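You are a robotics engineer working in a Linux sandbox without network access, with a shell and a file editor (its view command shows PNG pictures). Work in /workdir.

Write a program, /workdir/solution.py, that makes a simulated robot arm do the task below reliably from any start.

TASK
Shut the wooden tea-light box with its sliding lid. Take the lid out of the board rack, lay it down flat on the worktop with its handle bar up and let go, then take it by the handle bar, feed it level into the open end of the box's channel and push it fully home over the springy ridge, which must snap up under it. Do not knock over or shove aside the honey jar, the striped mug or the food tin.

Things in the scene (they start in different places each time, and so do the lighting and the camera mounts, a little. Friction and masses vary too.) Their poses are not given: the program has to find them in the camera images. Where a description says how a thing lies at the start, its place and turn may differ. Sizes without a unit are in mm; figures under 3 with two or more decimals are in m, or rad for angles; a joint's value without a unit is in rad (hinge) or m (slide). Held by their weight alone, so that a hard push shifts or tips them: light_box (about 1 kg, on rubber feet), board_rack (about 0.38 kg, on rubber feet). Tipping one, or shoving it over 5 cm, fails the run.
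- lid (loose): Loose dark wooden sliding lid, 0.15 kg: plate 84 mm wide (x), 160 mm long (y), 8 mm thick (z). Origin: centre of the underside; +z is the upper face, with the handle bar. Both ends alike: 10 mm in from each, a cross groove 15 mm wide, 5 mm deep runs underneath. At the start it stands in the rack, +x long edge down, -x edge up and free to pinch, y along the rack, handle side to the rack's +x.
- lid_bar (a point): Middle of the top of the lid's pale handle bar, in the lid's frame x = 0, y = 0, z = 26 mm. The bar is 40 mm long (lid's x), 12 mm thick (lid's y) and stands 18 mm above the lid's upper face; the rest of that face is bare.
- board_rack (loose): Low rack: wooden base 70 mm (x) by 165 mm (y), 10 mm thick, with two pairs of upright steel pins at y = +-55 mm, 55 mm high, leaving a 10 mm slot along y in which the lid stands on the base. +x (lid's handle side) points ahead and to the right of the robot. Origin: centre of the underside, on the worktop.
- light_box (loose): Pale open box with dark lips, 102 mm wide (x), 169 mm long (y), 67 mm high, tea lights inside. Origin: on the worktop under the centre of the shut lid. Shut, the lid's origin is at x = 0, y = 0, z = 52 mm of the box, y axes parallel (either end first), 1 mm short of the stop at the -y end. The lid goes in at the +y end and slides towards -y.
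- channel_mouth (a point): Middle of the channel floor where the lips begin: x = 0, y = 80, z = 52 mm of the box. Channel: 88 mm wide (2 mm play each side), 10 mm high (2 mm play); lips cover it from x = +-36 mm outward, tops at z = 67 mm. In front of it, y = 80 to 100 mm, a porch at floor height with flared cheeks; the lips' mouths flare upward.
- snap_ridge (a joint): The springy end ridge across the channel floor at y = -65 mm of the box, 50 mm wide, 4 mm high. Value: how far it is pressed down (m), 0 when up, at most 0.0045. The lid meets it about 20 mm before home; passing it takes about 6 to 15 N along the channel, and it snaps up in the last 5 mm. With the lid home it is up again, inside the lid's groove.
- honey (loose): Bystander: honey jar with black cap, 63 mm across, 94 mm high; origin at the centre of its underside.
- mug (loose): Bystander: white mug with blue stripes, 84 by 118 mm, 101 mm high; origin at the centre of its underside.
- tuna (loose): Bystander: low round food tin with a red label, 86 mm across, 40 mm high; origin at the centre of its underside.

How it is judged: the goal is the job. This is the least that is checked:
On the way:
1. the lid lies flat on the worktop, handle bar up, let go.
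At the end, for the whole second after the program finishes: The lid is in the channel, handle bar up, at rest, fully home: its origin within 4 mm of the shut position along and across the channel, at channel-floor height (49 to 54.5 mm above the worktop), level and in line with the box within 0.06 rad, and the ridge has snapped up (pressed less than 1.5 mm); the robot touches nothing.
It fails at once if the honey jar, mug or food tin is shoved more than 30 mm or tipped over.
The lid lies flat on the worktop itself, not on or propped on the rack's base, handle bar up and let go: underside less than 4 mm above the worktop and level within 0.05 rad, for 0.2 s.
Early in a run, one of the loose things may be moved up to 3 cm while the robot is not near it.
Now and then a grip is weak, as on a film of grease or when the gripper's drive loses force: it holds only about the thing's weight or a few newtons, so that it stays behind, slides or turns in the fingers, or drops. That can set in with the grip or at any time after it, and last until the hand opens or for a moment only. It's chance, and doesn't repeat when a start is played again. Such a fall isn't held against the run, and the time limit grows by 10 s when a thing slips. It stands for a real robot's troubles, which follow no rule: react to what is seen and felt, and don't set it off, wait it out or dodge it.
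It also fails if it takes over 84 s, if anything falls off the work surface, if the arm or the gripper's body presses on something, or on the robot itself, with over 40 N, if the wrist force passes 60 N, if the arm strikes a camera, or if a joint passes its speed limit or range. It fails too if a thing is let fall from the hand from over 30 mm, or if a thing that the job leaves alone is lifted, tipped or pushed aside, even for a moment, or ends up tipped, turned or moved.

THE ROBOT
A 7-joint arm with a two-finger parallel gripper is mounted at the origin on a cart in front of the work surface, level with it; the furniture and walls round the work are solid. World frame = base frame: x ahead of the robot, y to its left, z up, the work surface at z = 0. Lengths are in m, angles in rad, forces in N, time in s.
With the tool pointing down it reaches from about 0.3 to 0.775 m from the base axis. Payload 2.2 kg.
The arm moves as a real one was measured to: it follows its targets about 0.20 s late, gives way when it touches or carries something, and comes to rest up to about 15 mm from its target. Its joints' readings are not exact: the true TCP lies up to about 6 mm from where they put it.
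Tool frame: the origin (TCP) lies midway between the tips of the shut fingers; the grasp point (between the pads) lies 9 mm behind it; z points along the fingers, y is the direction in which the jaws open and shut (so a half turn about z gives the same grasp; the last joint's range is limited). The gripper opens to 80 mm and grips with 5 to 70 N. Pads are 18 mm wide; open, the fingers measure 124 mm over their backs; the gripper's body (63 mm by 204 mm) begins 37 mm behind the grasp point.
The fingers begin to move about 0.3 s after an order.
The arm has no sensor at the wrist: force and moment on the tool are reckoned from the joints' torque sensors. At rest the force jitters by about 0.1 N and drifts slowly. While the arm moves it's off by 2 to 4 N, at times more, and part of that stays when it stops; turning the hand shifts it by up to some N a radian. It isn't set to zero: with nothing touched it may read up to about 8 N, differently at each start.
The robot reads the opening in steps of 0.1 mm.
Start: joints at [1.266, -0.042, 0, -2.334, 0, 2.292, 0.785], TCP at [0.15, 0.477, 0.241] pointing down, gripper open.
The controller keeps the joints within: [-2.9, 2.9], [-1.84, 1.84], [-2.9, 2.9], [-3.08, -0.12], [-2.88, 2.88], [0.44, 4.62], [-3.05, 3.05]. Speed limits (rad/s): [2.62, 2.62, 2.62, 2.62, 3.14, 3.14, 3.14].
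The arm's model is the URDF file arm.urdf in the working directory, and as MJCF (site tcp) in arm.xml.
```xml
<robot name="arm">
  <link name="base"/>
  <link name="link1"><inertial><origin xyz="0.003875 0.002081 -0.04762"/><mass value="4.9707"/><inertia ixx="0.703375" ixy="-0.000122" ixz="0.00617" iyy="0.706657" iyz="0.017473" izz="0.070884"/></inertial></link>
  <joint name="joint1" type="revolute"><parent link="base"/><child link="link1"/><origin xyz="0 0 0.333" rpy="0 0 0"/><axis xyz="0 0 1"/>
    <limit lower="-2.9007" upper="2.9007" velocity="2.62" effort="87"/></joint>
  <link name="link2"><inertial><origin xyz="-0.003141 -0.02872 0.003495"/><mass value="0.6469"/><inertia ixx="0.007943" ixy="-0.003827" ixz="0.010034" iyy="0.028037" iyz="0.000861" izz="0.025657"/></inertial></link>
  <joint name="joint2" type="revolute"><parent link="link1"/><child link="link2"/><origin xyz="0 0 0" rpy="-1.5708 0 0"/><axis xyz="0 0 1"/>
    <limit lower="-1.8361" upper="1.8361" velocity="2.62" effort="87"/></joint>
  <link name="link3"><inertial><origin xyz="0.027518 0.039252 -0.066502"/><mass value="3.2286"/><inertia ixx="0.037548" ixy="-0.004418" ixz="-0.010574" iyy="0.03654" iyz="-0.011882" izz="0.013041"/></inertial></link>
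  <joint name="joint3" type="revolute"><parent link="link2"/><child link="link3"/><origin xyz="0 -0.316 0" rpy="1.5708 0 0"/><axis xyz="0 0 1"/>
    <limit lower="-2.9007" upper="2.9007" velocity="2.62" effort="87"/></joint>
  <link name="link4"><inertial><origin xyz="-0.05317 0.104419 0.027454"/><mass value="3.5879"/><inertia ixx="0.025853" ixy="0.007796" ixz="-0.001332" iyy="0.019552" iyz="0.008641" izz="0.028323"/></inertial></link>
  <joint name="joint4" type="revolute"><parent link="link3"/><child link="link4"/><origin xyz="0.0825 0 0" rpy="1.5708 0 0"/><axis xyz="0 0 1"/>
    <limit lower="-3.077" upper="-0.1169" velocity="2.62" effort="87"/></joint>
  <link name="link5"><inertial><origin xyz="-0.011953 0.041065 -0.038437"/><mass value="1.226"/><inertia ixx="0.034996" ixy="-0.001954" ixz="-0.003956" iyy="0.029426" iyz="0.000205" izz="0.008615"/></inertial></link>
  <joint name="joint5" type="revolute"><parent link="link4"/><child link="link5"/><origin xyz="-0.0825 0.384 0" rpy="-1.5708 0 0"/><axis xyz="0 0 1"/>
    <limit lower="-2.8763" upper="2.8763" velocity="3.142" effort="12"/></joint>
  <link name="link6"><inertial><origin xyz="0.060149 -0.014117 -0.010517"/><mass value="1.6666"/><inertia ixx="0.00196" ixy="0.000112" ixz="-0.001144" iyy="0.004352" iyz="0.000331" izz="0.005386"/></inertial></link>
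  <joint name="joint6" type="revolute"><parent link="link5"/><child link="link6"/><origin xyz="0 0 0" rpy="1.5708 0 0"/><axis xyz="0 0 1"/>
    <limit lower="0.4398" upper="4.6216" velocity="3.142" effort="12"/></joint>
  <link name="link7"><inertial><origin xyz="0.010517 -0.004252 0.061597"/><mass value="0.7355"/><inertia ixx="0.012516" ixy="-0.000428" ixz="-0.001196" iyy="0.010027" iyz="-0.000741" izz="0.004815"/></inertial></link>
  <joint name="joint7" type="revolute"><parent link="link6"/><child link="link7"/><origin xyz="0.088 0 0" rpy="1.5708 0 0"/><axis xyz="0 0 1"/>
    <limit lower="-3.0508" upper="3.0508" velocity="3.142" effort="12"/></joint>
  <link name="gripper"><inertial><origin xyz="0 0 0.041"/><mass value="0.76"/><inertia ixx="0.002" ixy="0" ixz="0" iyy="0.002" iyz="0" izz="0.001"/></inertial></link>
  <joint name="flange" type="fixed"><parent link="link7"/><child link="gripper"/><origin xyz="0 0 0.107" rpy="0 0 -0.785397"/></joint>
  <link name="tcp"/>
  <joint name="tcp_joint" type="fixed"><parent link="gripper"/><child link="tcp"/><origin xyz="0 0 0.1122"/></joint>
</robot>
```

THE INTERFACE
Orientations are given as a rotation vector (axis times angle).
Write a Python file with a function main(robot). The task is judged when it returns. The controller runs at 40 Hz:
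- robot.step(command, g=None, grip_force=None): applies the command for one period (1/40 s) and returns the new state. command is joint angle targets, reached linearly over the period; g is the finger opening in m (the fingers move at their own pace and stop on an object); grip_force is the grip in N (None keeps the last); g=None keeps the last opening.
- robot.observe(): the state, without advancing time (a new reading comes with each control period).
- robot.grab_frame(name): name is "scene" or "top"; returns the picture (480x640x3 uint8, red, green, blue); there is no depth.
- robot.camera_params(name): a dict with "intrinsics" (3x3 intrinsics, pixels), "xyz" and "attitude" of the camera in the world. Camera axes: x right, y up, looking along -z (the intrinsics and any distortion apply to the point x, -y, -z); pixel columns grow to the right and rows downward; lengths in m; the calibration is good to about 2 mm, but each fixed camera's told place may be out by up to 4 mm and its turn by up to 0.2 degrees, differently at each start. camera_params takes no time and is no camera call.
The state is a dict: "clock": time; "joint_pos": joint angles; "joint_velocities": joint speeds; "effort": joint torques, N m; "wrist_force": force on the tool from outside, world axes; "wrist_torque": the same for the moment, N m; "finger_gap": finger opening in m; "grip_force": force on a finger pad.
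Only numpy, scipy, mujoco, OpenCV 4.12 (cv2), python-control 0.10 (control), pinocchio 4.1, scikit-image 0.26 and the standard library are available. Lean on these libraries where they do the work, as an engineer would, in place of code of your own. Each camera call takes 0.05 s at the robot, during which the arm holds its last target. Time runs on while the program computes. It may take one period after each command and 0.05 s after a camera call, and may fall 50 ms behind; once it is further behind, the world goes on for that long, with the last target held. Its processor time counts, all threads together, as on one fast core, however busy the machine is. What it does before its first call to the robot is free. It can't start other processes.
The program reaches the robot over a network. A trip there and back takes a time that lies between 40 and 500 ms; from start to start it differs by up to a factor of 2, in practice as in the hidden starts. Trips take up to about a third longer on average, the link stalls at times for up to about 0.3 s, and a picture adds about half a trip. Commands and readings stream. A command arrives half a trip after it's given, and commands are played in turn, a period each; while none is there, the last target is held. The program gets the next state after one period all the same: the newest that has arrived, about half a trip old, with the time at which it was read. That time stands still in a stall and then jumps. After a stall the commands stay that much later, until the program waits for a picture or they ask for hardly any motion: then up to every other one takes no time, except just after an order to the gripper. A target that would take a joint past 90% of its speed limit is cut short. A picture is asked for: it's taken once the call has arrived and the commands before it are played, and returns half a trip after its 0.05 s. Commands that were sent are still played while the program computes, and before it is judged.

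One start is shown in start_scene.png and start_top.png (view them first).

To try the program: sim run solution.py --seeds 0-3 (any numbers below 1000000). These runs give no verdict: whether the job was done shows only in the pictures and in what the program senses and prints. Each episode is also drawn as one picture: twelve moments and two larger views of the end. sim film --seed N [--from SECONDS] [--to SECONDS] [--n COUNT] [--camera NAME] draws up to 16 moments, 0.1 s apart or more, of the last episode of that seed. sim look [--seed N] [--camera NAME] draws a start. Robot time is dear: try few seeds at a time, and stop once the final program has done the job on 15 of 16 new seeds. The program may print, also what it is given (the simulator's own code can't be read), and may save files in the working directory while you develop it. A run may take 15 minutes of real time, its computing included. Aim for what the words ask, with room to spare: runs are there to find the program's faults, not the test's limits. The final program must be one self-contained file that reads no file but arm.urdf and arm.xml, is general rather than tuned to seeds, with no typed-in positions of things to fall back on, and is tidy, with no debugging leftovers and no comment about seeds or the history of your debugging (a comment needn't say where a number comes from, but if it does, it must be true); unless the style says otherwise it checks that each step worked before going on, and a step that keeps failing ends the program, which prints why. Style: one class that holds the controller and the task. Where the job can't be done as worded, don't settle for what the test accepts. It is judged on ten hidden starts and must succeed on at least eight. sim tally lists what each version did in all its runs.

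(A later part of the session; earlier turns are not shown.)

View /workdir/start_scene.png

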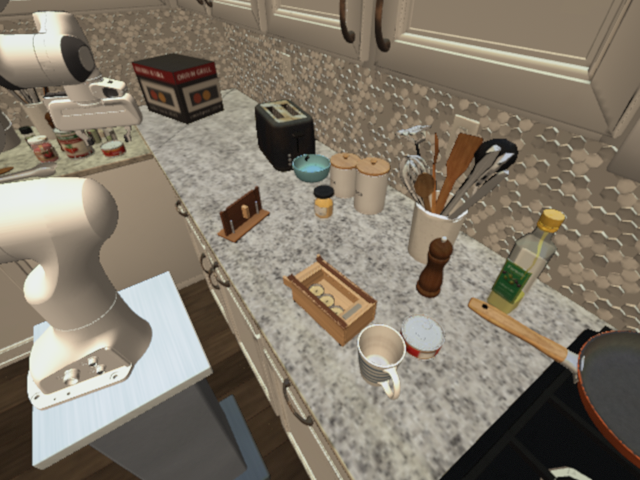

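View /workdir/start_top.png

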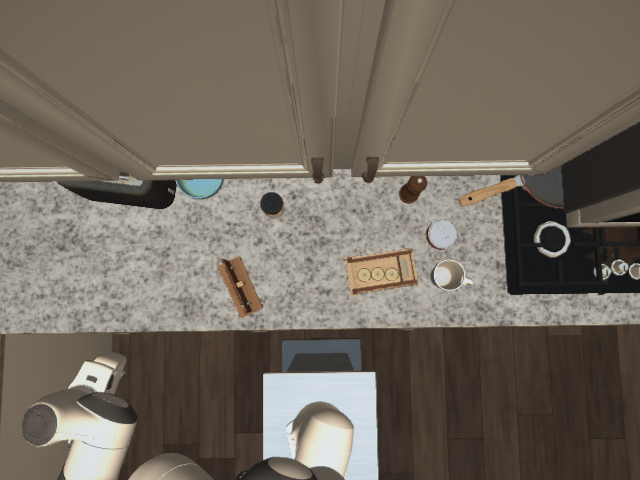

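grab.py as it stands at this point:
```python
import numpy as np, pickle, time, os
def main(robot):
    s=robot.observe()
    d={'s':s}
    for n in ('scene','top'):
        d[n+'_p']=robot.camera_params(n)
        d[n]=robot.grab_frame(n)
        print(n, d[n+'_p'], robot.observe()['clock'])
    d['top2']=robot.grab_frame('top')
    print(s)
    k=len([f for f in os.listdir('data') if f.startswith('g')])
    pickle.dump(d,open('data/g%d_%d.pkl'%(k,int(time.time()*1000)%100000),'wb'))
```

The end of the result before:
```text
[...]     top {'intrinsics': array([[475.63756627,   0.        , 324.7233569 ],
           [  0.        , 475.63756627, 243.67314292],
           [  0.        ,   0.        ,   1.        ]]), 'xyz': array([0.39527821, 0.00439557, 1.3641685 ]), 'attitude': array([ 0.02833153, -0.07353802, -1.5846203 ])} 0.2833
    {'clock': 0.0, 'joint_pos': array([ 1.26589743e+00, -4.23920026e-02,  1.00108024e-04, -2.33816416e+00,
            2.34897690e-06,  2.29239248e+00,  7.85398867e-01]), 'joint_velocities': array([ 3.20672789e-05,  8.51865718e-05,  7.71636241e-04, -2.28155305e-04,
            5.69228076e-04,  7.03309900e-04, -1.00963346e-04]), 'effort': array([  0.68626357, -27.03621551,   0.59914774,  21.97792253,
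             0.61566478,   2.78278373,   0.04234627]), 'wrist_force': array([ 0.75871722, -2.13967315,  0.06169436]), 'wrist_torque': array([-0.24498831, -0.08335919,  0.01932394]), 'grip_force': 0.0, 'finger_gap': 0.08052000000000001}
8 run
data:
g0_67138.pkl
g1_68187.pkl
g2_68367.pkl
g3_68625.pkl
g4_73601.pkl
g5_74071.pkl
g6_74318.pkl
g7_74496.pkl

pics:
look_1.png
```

```bash
cd /workdir; cat > m1.py <<'E'
import pickle,glob,cv2,numpy as np,os
xs=[0.16107,0.17638,0.15705,0.16595,0.17213,0.16513,0.17819,0.14841]
for f in glob.glob('data/g*'):
    d=pickle.load(open(f,'rb')); i=int(np.argmin(abs(np.array(xs)-d['scene_p']['xyz'][0]))); os.rename(f,f'data/s{i}.pkl')
D=[pickle.load(open(f'data/s{i}.pkl','rb')) for i in range(8)]
T=[cv2.resize(d['top'][150:350,160:500],None,fx=2.5,fy=2.5,interpolation=cv2.INTER_CUBIC) for d in D]
cv2.imwrite('pics/mt.png',np.vstack([np.hstack(T[i:i+2]) for i in range(0,8,2)])[...,::-1])
T=[cv2.resize(d['scene'][160:400,180:460],None,fx=2,fy=2,interpolation=cv2.INTER_CUBIC) for d in D]
cv2.imwrite('pics/ms.png',np.vstack([np.hstack(T[i:i+4]) for i in range(0,8,4)])[...,::-1])
d=D[0]
print(np.std(d['top'].astype(float)-d['top2']))
a=cv2.resize(d['top'][235:325,200:440],None,fx=7,fy=7,interpolation=cv2.INTER_CUBIC)
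b=cv2.resize(d['scene'][175:355,200:440],None,fx=7,fy=7,interpolation=cv2.INTER_CUBIC)
cv2.imwrite('pics/z.png',np.vstack([a,b])[...,::-1])
E
python m1.py
```

View /workdir/pics/mt.png

View /workdir/pics/ms.png

View /workdir/pics/z.png

```text
1.0407738482806754
```

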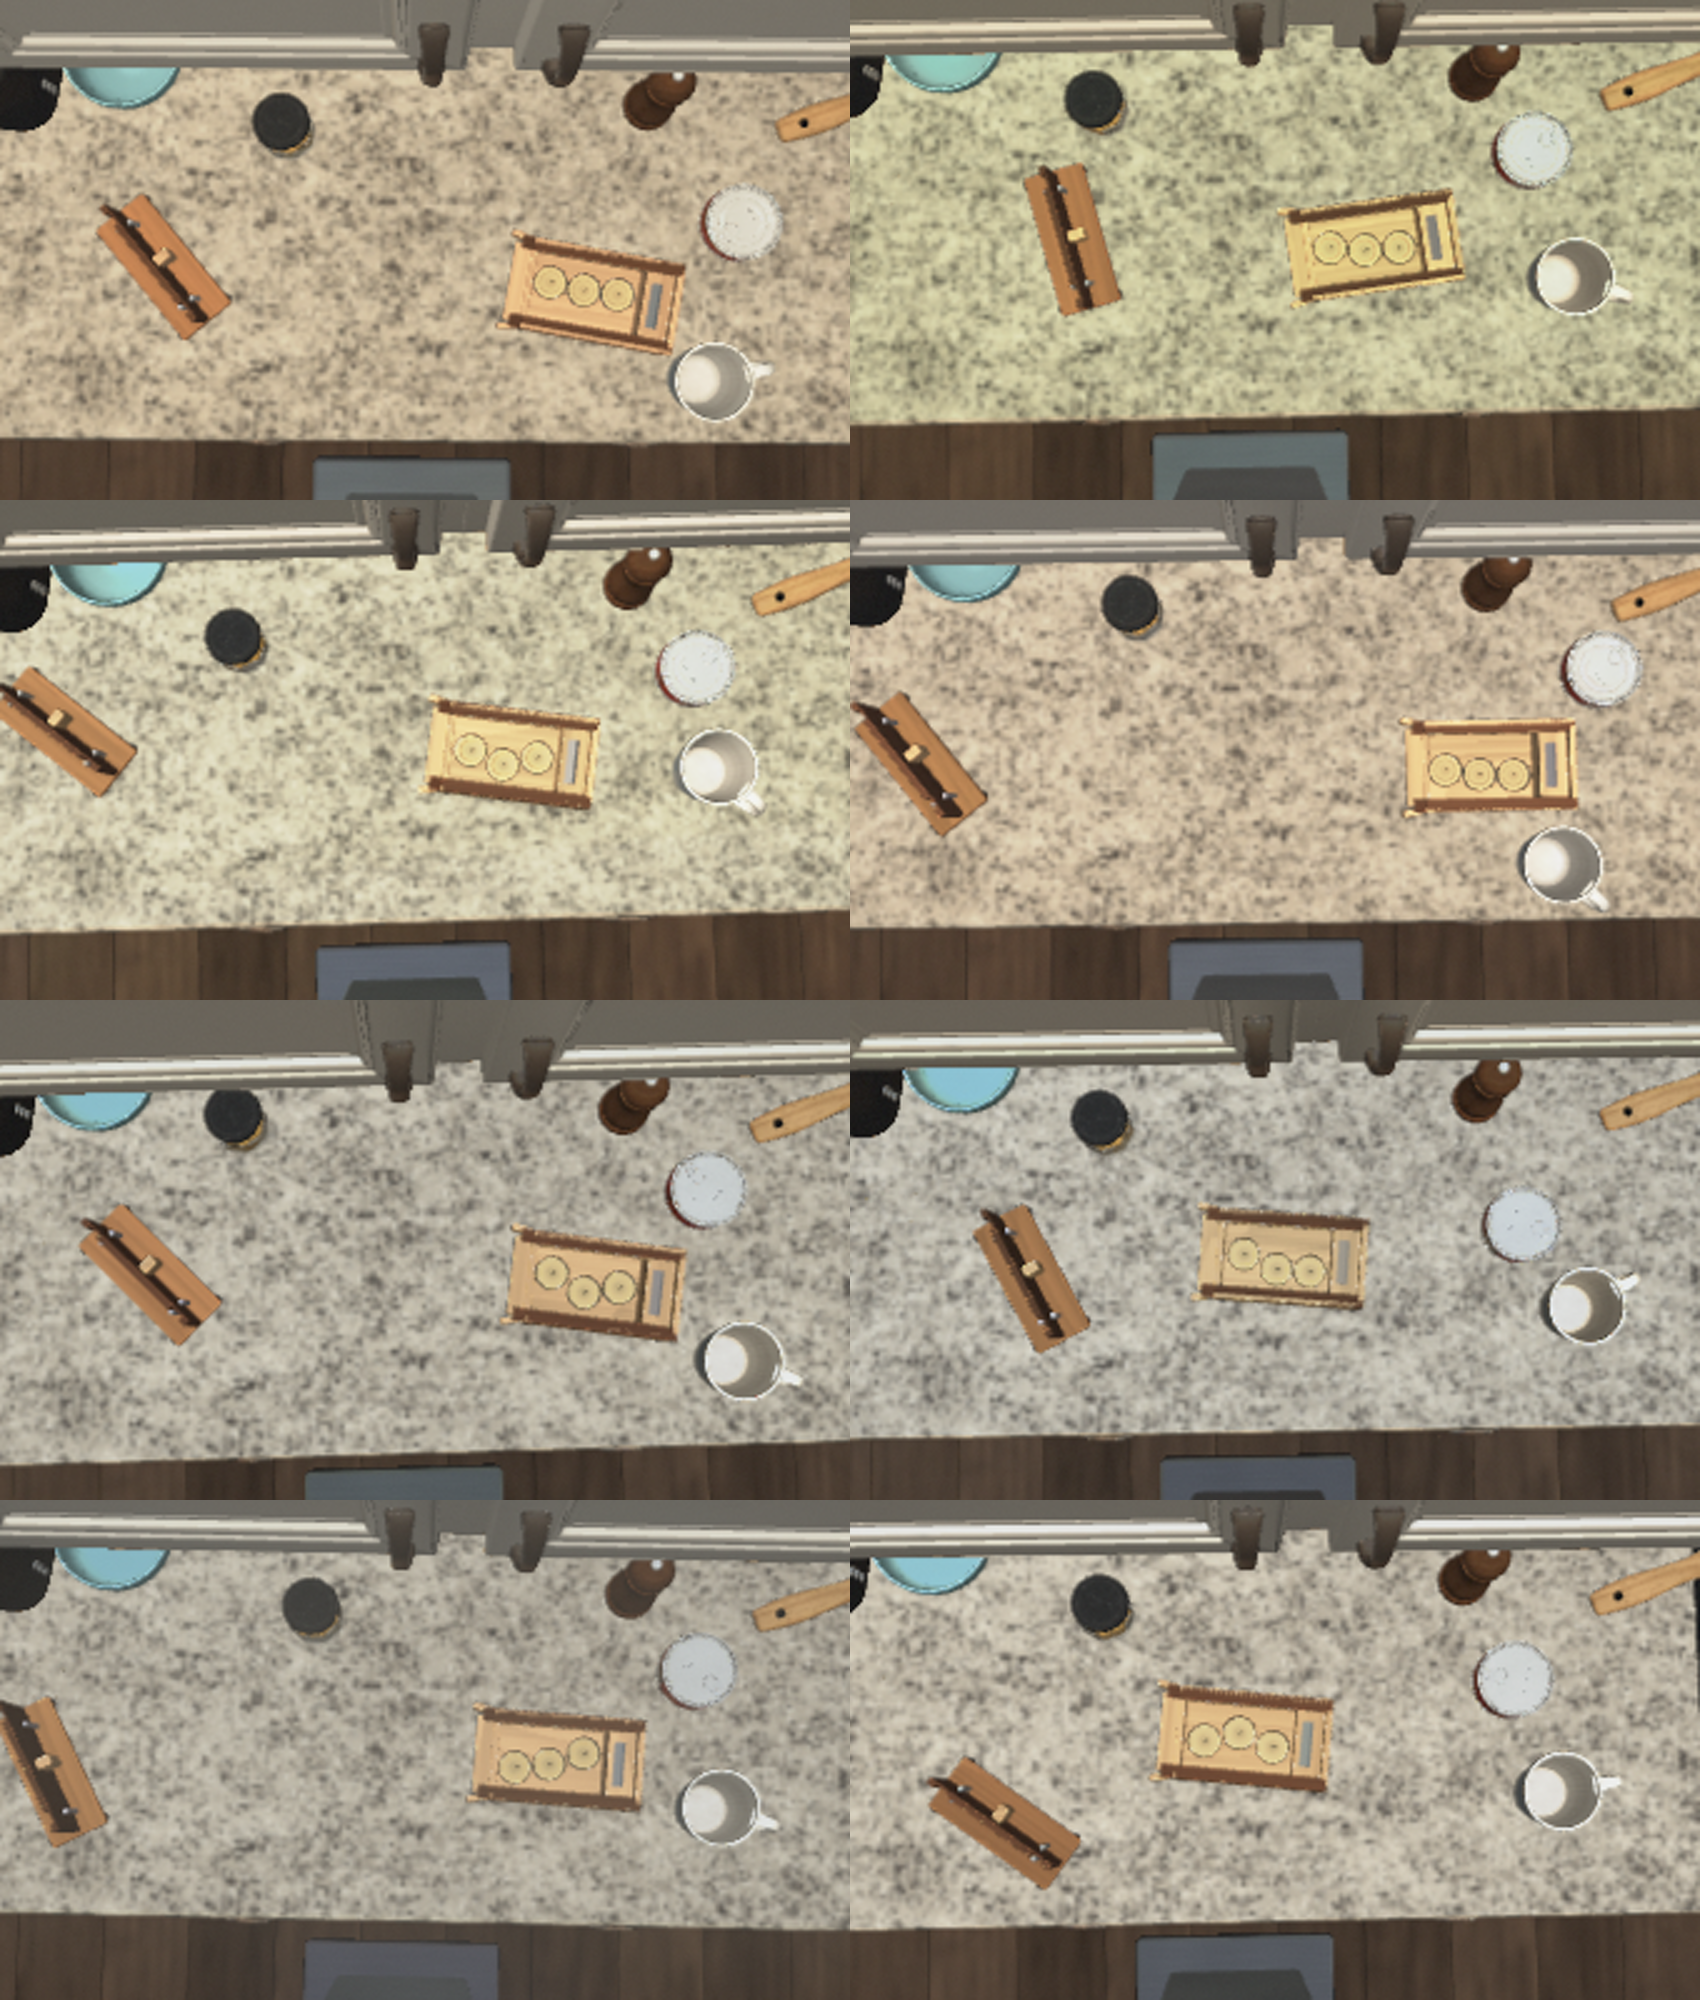

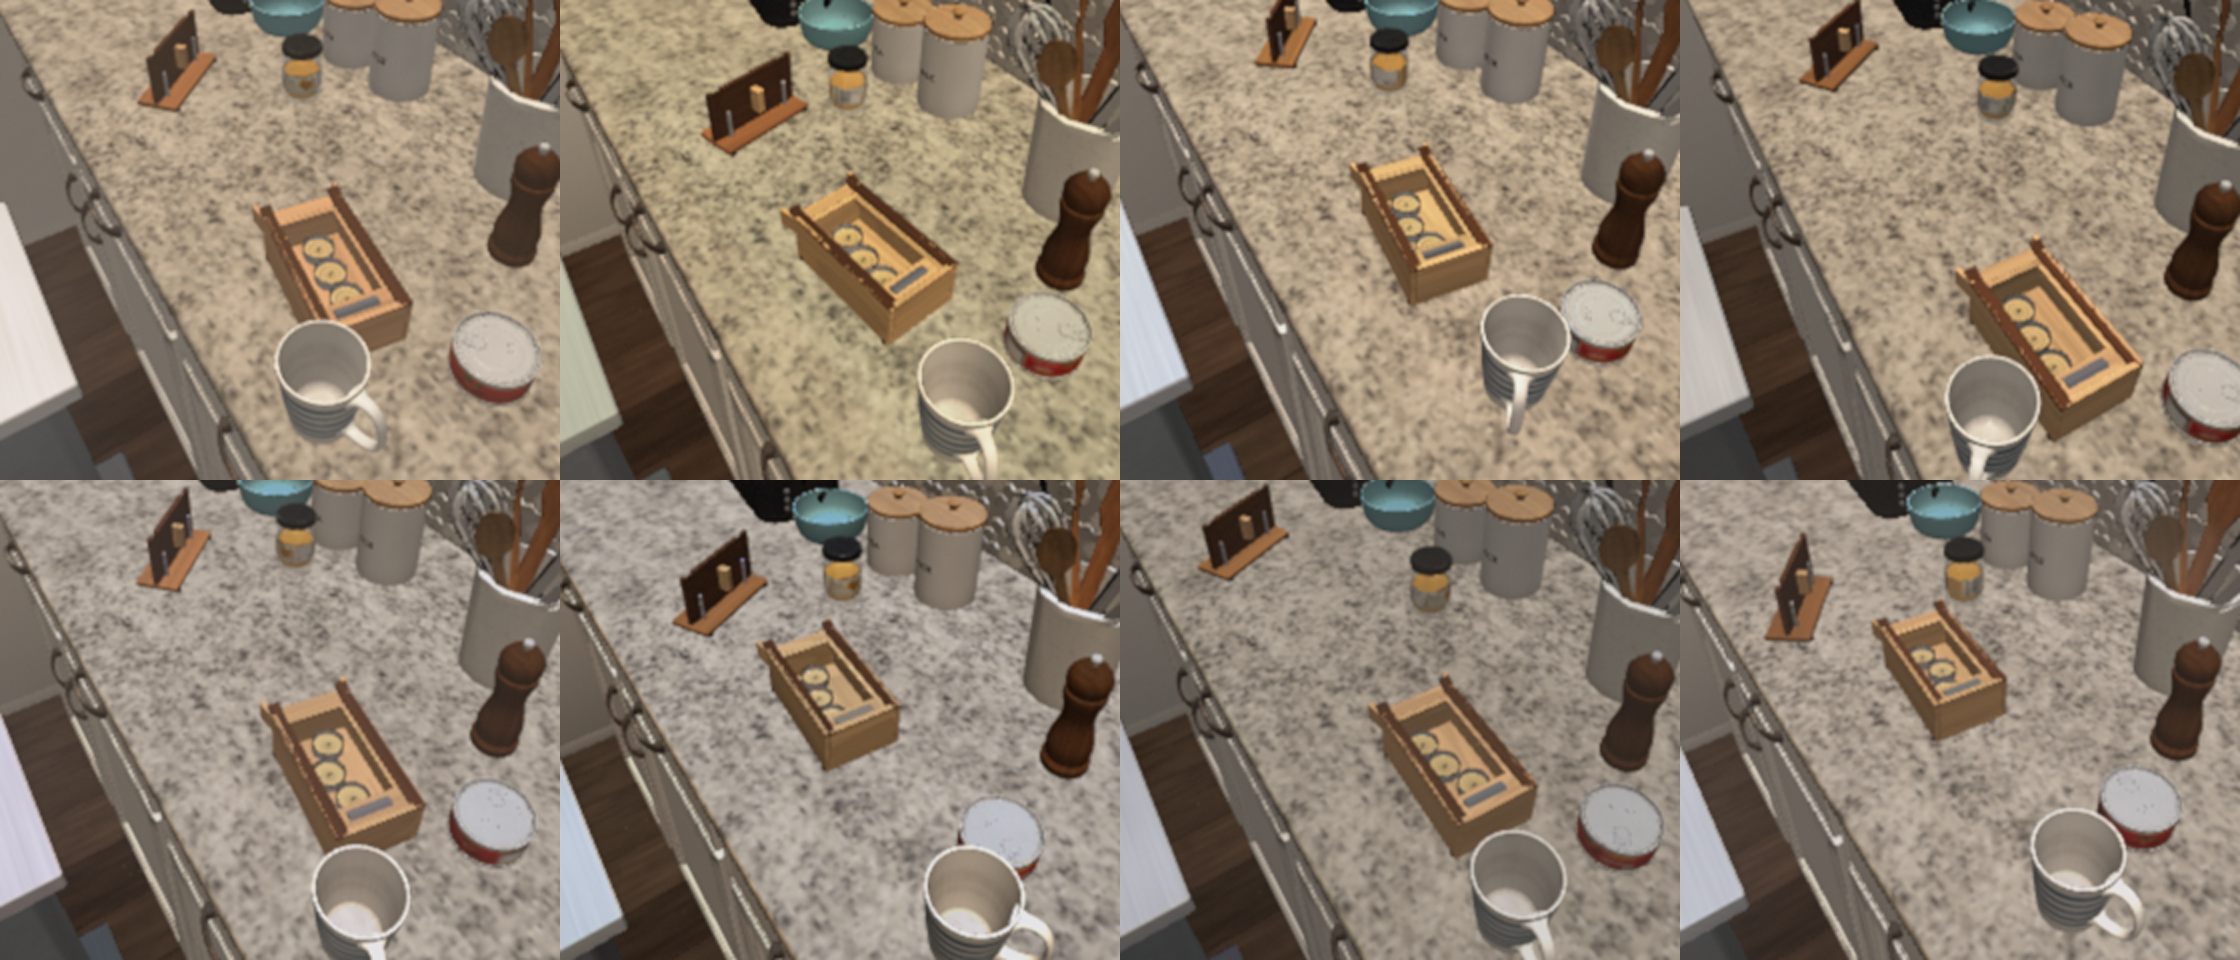

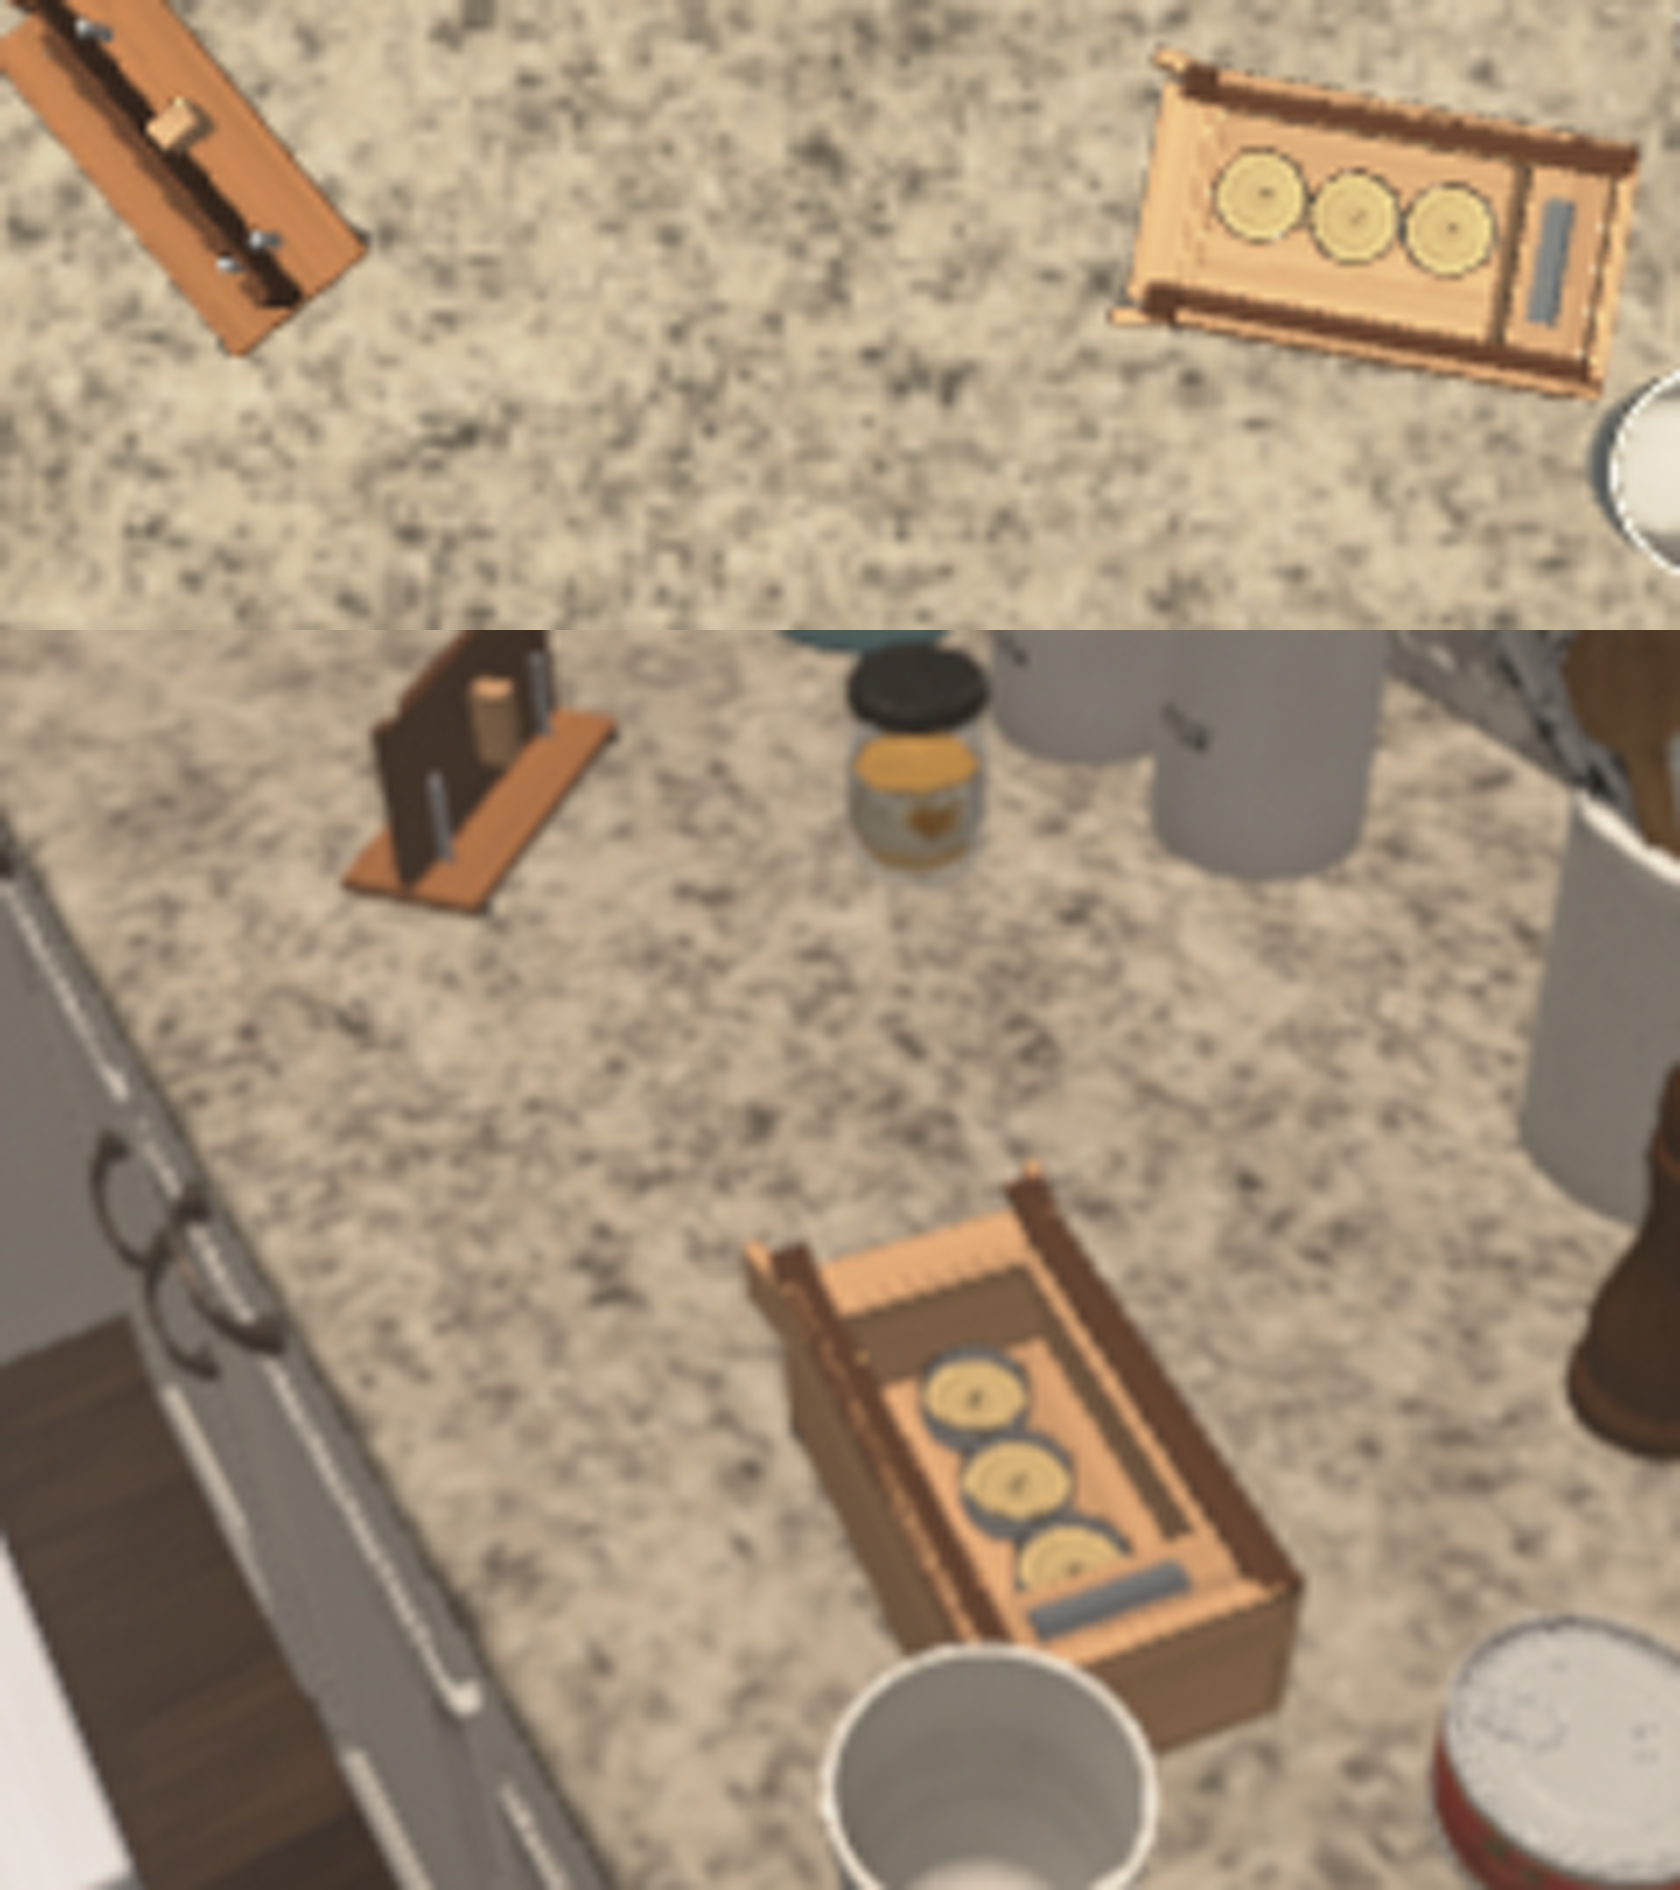

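```bash
cd /workdir; cat > grab.py <<'E'
import numpy as np, pickle
def main(robot):
    d={'s':robot.observe()}
    for n in ('scene','top'):
        d[n+'_p']=robot.camera_params(n)
        d[n]=robot.grab_frame(n)
    key='%.5f'%d['scene_p']['xyz'][0]
    print('KEY',key)
    pickle.dump(d,open('data/k%s.pkl'%key,'wb'))
E
sim run grab.py --seeds 8-31 > o.txt; python - <<'E'
import re,os
t=open('o.txt').read()
for s,k in re.findall(r'seed (\d+):.*?KEY (\S+)',t,re.S): os.rename(f'data/k{k}.pkl',f'data/s{s}.pkl')
E
cat > cam.py <<'E'
import numpy as np, cv2, pickle
from scipy.spatial.transform import Rotation as Rot
class Cam:
    def __init__(s,p):
        s.K=p['intrinsics']; s.c=np.array(p['xyz']); s.R=Rot.from_rotvec(p['attitude']).as_matrix()@np.diag([1,-1,-1.])
    def proj(s,P):
        q=(np.asarray(P)-s.c)@s.R@s.K.T
        return q[...,:2]/q[...,2:]
    def ray(s,uv):
        return s.R@np.linalg.solve(s.K,[uv[0],uv[1],1.])
    def at(s,uv,z):
        r=s.ray(uv); return s.c+r*(z-s.c[2])/r[2]
def load(i): return pickle.load(open(f'data/s{i}.pkl','rb'))
E
python - <<'E'
from cam import *
T=[]
for i in range(8,32):
    d=load(i); c=Cam(d['top_p'])
    X,Y=np.meshgrid(np.arange(.76,.22,-.0025),np.arange(.55,-.5,-.0025),indexing='ij')
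    uv=c.proj(np.dstack([X,Y,0*X])).astype(np.float32)
    im=cv2.remap(d['top'],uv[...,0],uv[...,1],cv2.INTER_LINEAR)
    cv2.putText(im,str(i),(5,200),0,.7,(255,0,0),2); T.append(im)
cv2.imwrite('pics/mt.png',np.vstack([np.hstack(T[i:i+4]) for i in range(0,24,4)])[...,::-1])
E
```

View /workdir/pics/mt.png

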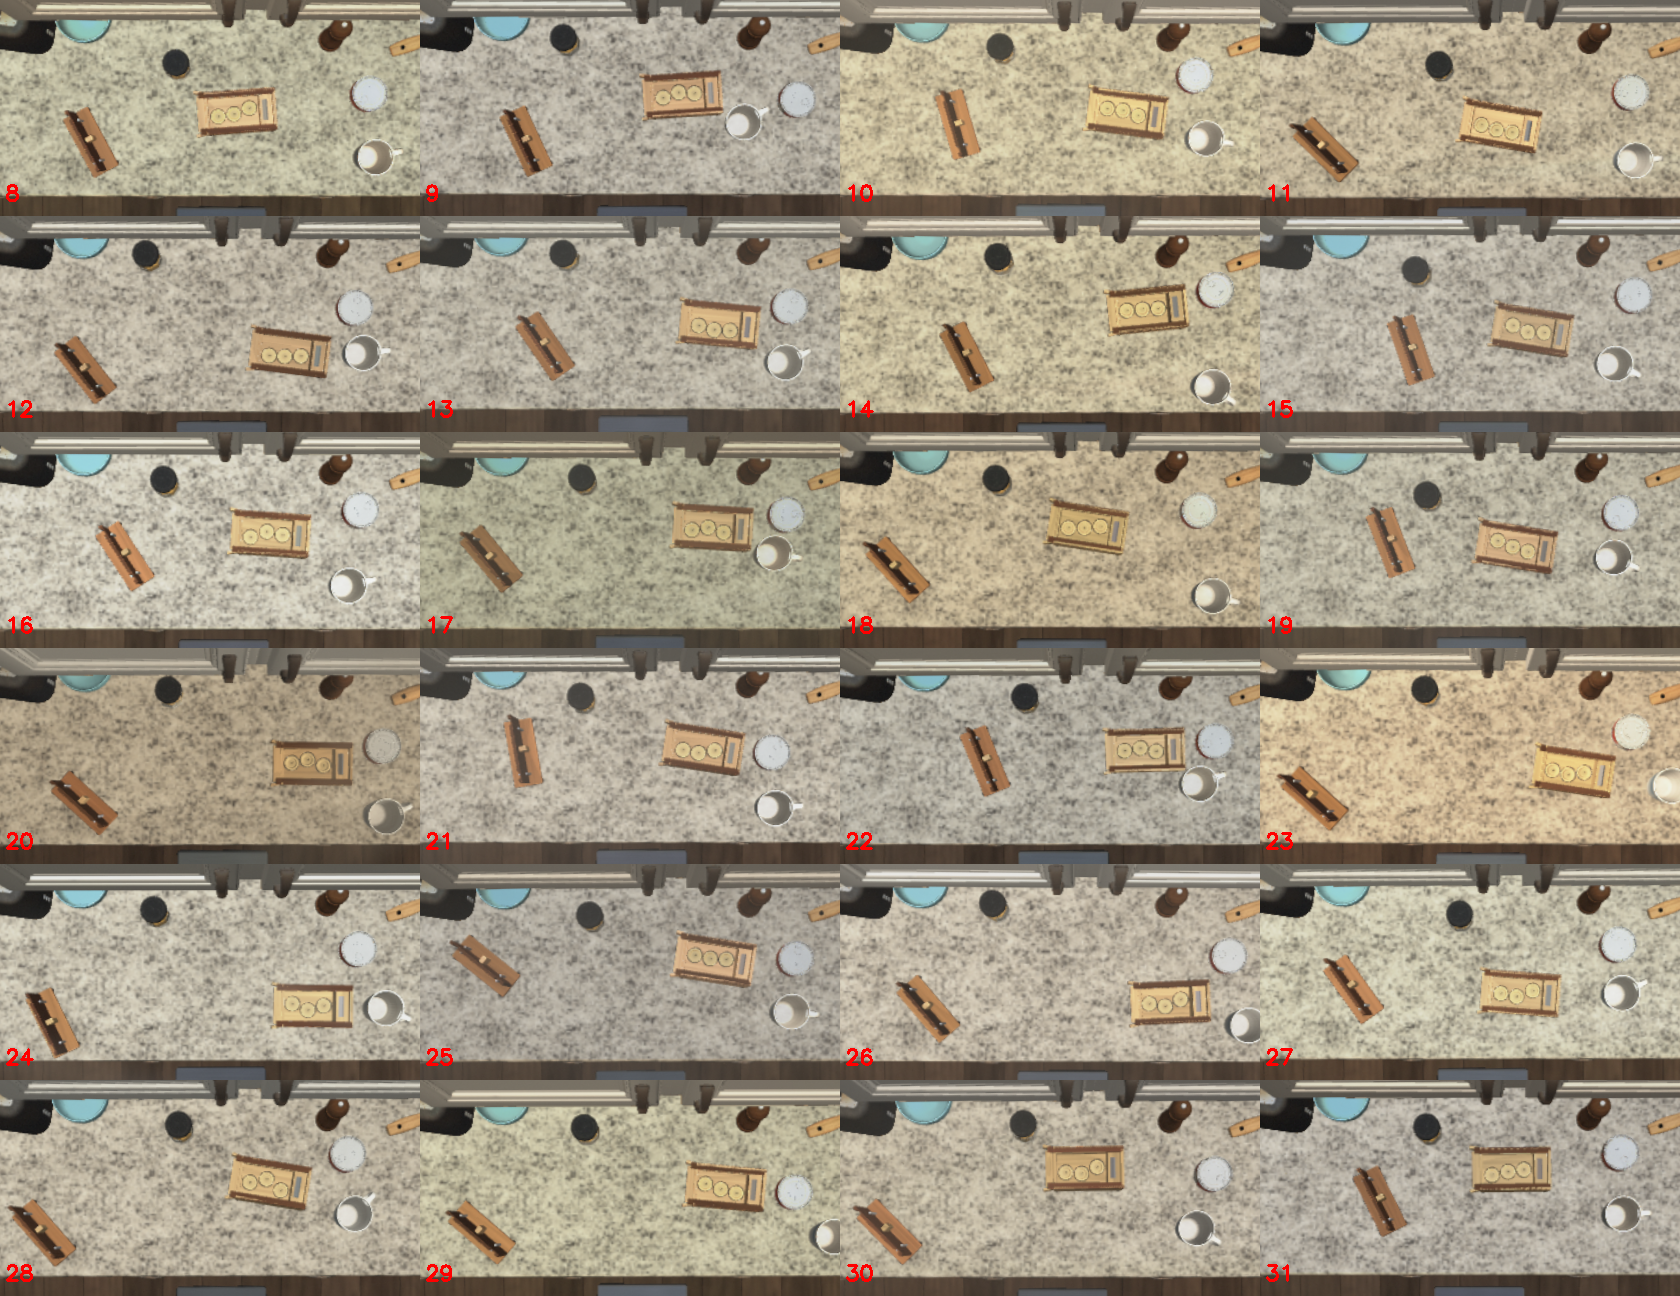

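```bash
cd /workdir; cat > det.py <<'E'
from cam import *
X0,Y0,RES=.76,.66,.003
def plan_view(im,c,z):
    X,Y=np.meshgrid(X0-RES*np.arange(170),Y0-RES*np.arange(400),indexing='ij')
    uv=c.proj(np.dstack([X,Y,0*X+z])).astype(np.float32)
    return cv2.remap(im,uv[...,0],uv[...,1],cv2.INTER_LINEAR)
def feats(v):
    L=np.log(v.astype(np.float32)+8); L-=np.median(L[30:160].reshape(-1,3),0)
    return L.mean(2), L[...,0]-L[...,2]
def rough(im,c):
    out={}
    for name,z,(w,l) in (('rack',.01,(.07,.165)),('box',.06,(.102,.189))):
        lum,ch=feats(plan_view(im,c,z))
        m=cv2.morphologyEx((ch>.2).astype(np.uint8),cv2.MORPH_CLOSE,np.ones((5,5)))
        m=cv2.morphologyEx(m,cv2.MORPH_OPEN,np.ones((7,7)))
        best=None
        for k in cv2.findContours(m,0,1)[0]:
            (u,v),(a,b),t=cv2.minAreaRect(k)
            if a>b: a,b,t=b,a,t+90
            e=abs(a*RES-w)+abs(b*RES-l)
            t=np.radians(t); yaw=np.arctan2(-np.cos(t),-np.sin(t))
            ref=-.8 if name=='rack' else 0
            yaw=ref+(yaw-ref+np.pi/2)%np.pi-np.pi/2
            if best is None or e<best[0]: best=(e,X0-v*RES,Y0-u*RES,yaw)
        out[name]=np.array(best)
    return out
if __name__=='__main__':
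    np.set_printoptions(precision=3,suppress=True)
    A=[];B=[];S=[]
    for i in range(32):
        d=load(i); c=Cam(d['top_p']); o=rough(d['top'],c); print(i,o)
        lum,ch=feats(plan_view(d['top'],c,0))
        _,x,y,t=o['box']; R=Rot.from_euler('z',t).as_matrix()
        U,V=np.meshgrid(np.arange(.07,-.07,-.0002),np.arange(.12,-.12,-.0002),indexing='ij')
        uv=c.proj(np.dstack([U,V+0*U-0.0,0*U+.06])@R.T+[x,y,0]).astype(np.float32)
        A.append(cv2.remap(d['top'],uv[...,0],uv[...,1],cv2.INTER_CUBIC))
    cv2.imwrite('pics/z.png',np.mean(A,0).astype(np.uint8)[...,::-1])
    d=load(1); im=cv2.resize(d['scene'],None,fx=2.5,fy=2.5,interpolation=cv2.INTER_CUBIC); c=Cam(d['scene_p']); ct=Cam(d['top_p'])
    # cupboard edge hypotheses
    for z,col in ((.4,(255,0,0)),(.45,(0,255,0)),(.5,(0,0,255))):
        P=np.array([ct.at((u,172),z) for u in (200,440)]); print(z,P)
        p=(c.proj(P)*2.5).astype(int); cv2.line(im,p[0],p[1],col,1)
    for x in (.27,.6,.65,.7):
        p=(c.proj(np.array([[x,-.4,0],[x,.8,0]]))*2.5).astype(int); cv2.line(im,p[0],p[1],(255,0,255),1)
    cv2.imwrite('pics/ms.png',im[...,::-1])
E
python det.py
```

View /workdir/pics/z.png

View /workdir/pics/ms.png

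```text
0 {'rack': array([ 0.012,  0.477,  0.292, -0.879]), 'box': array([ 0.002,  0.44 , -0.197, -0.18 ])}
1 {'rack': array([ 0.003,  0.479,  0.201, -1.31 ]), 'box': array([ 0.001,  0.461, -0.14 ,  0.108])}
2 {'rack': array([ 0.009,  0.512,  0.401, -0.686]), 'box': array([ 0.006,  0.464, -0.121, -0.136])}
3 {'rack': array([ 0.014,  0.467,  0.394, -0.893]), 'box': array([ 0.006,  0.45 , -0.264,  0.   ])}
4 {'rack': array([ 0.012,  0.486,  0.287, -0.81 ]), 'box': array([ 0.001,  0.451, -0.218, -0.158])}
5 {'rack': array([ 0.009,  0.459,  0.261, -1.086]), 'box': array([ 0.003,  0.47 , -0.035, -0.097])}
6 {'rack': array([ 0.001,  0.435,  0.402, -1.092]), 'box': array([ 0.001,  0.46 , -0.183, -0.055])}
7 {'rack': array([ 0.012,  0.391,  0.263, -0.638]), 'box': array([ 0.004,  0.477, -0.014, -0.092])}
8 {'rack': array([ 0.012,  0.41 ,  0.325, -1.086]), 'box': array([ 0.003,  0.477, -0.039,  0.073])}
9 {'rack': array([ 0.008,  0.411,  0.286, -1.138]), 'box': array([ 0.004,  0.517, -0.102,  0.067])}
10 {'rack': array([ 0.001,  0.451,  0.255, -1.285]), 'box': array([ 0.003,  0.474, -0.159, -0.142])}
11 {'rack': array([ 0.011,  0.391,  0.389, -0.785]), 'box': array([ 0.005,  0.443, -0.048, -0.159])}
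12 {'rack': array([ 0.012,  0.381,  0.34 , -0.914]), 'box': array([ 0.001,  0.418, -0.166, -0.121])}
13 {'rack': array([ 0.012,  0.441,  0.24 , -0.971]), 'box': array([ 0.003,  0.486, -0.189, -0.086])}
14 {'rack': array([ 0.01 ,  0.413,  0.235, -1.107]), 'box': array([ 0.003,  0.52 , -0.208,  0.096])}
15 {'rack': array([ 0.003,  0.428,  0.173, -1.23 ]), 'box': array([ 0.002,  0.472, -0.124, -0.165])}
16 {'rack': array([ 0.014,  0.455,  0.241, -0.995]), 'box': array([ 0.004,  0.5  , -0.12 , -0.067])}
17 {'rack': array([ 0.009,  0.448,  0.373, -0.876]), 'box': array([ 0.003,  0.517, -0.173, -0.048])}
18 {'rack': array([ 0.01 ,  0.42 ,  0.407, -0.841]), 'box': array([ 0.006,  0.515, -0.065, -0.157])}
19 {'rack': array([ 0.007,  0.487,  0.224, -1.212]), 'box': array([ 0.003,  0.47 , -0.085, -0.157])}
20 {'rack': array([ 0.012,  0.378,  0.342, -0.738]), 'box': array([ 0.033,  0.471, -0.209,  0.   ])}
21 {'rack': array([ 0.001,  0.498,  0.29 , -1.406]), 'box': array([ 0.003,  0.504, -0.151, -0.149])}
22 {'rack': array([ 0.007,  0.481,  0.188, -1.19 ]), 'box': array([ 0.002,  0.501, -0.203,  0.023])}
23 {'rack': array([ 0.009,  0.388,  0.415, -0.733]), 'box': array([ 0.003,  0.449, -0.223, -0.148])}
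24 {'rack': array([ 0.009,  0.367,  0.417, -1.116]), 'box': array([ 0.006,  0.405, -0.222,  0.   ])}
25 {'rack': array([ 0.01 ,  0.509,  0.387, -0.679]), 'box': array([ 0.005,  0.514, -0.176, -0.15 ])}
26 {'rack': array([ 0.01 ,  0.403,  0.331, -0.871]), 'box': array([ 0.003,  0.413, -0.264,  0.036])}
27 {'rack': array([ 0.015,  0.453,  0.319, -0.956]), 'box': array([ 0.004,  0.436, -0.095, -0.05 ])}
28 {'rack': array([ 0.013,  0.383,  0.442, -0.848]), 'box': array([ 0.004,  0.499, -0.118, -0.165])}
29 {'rack': array([ 0.011,  0.383,  0.398, -0.706]), 'box': array([ 0.002,  0.488, -0.204, -0.093])}
30 {'rack': array([ 0.011,  0.386,  0.429, -0.785]), 'box': array([ 0.009,  0.533, -0.058,  0.   ])}
31 {'rack': array([ 0.009,  0.462,  0.252, -1.107]), 'box': array([ 0.006,  0.53 , -0.075,  0.   ])}
0.4 [[ 0.606  0.239  0.4  ]
 [ 0.597 -0.255  0.4  ]]
0.45 [[ 0.595  0.226  0.45 ]
 [ 0.587 -0.242  0.45 ]]
0.5 [[ 0.584  0.214  0.5  ]
 [ 0.576 -0.23   0.5  ]]
```

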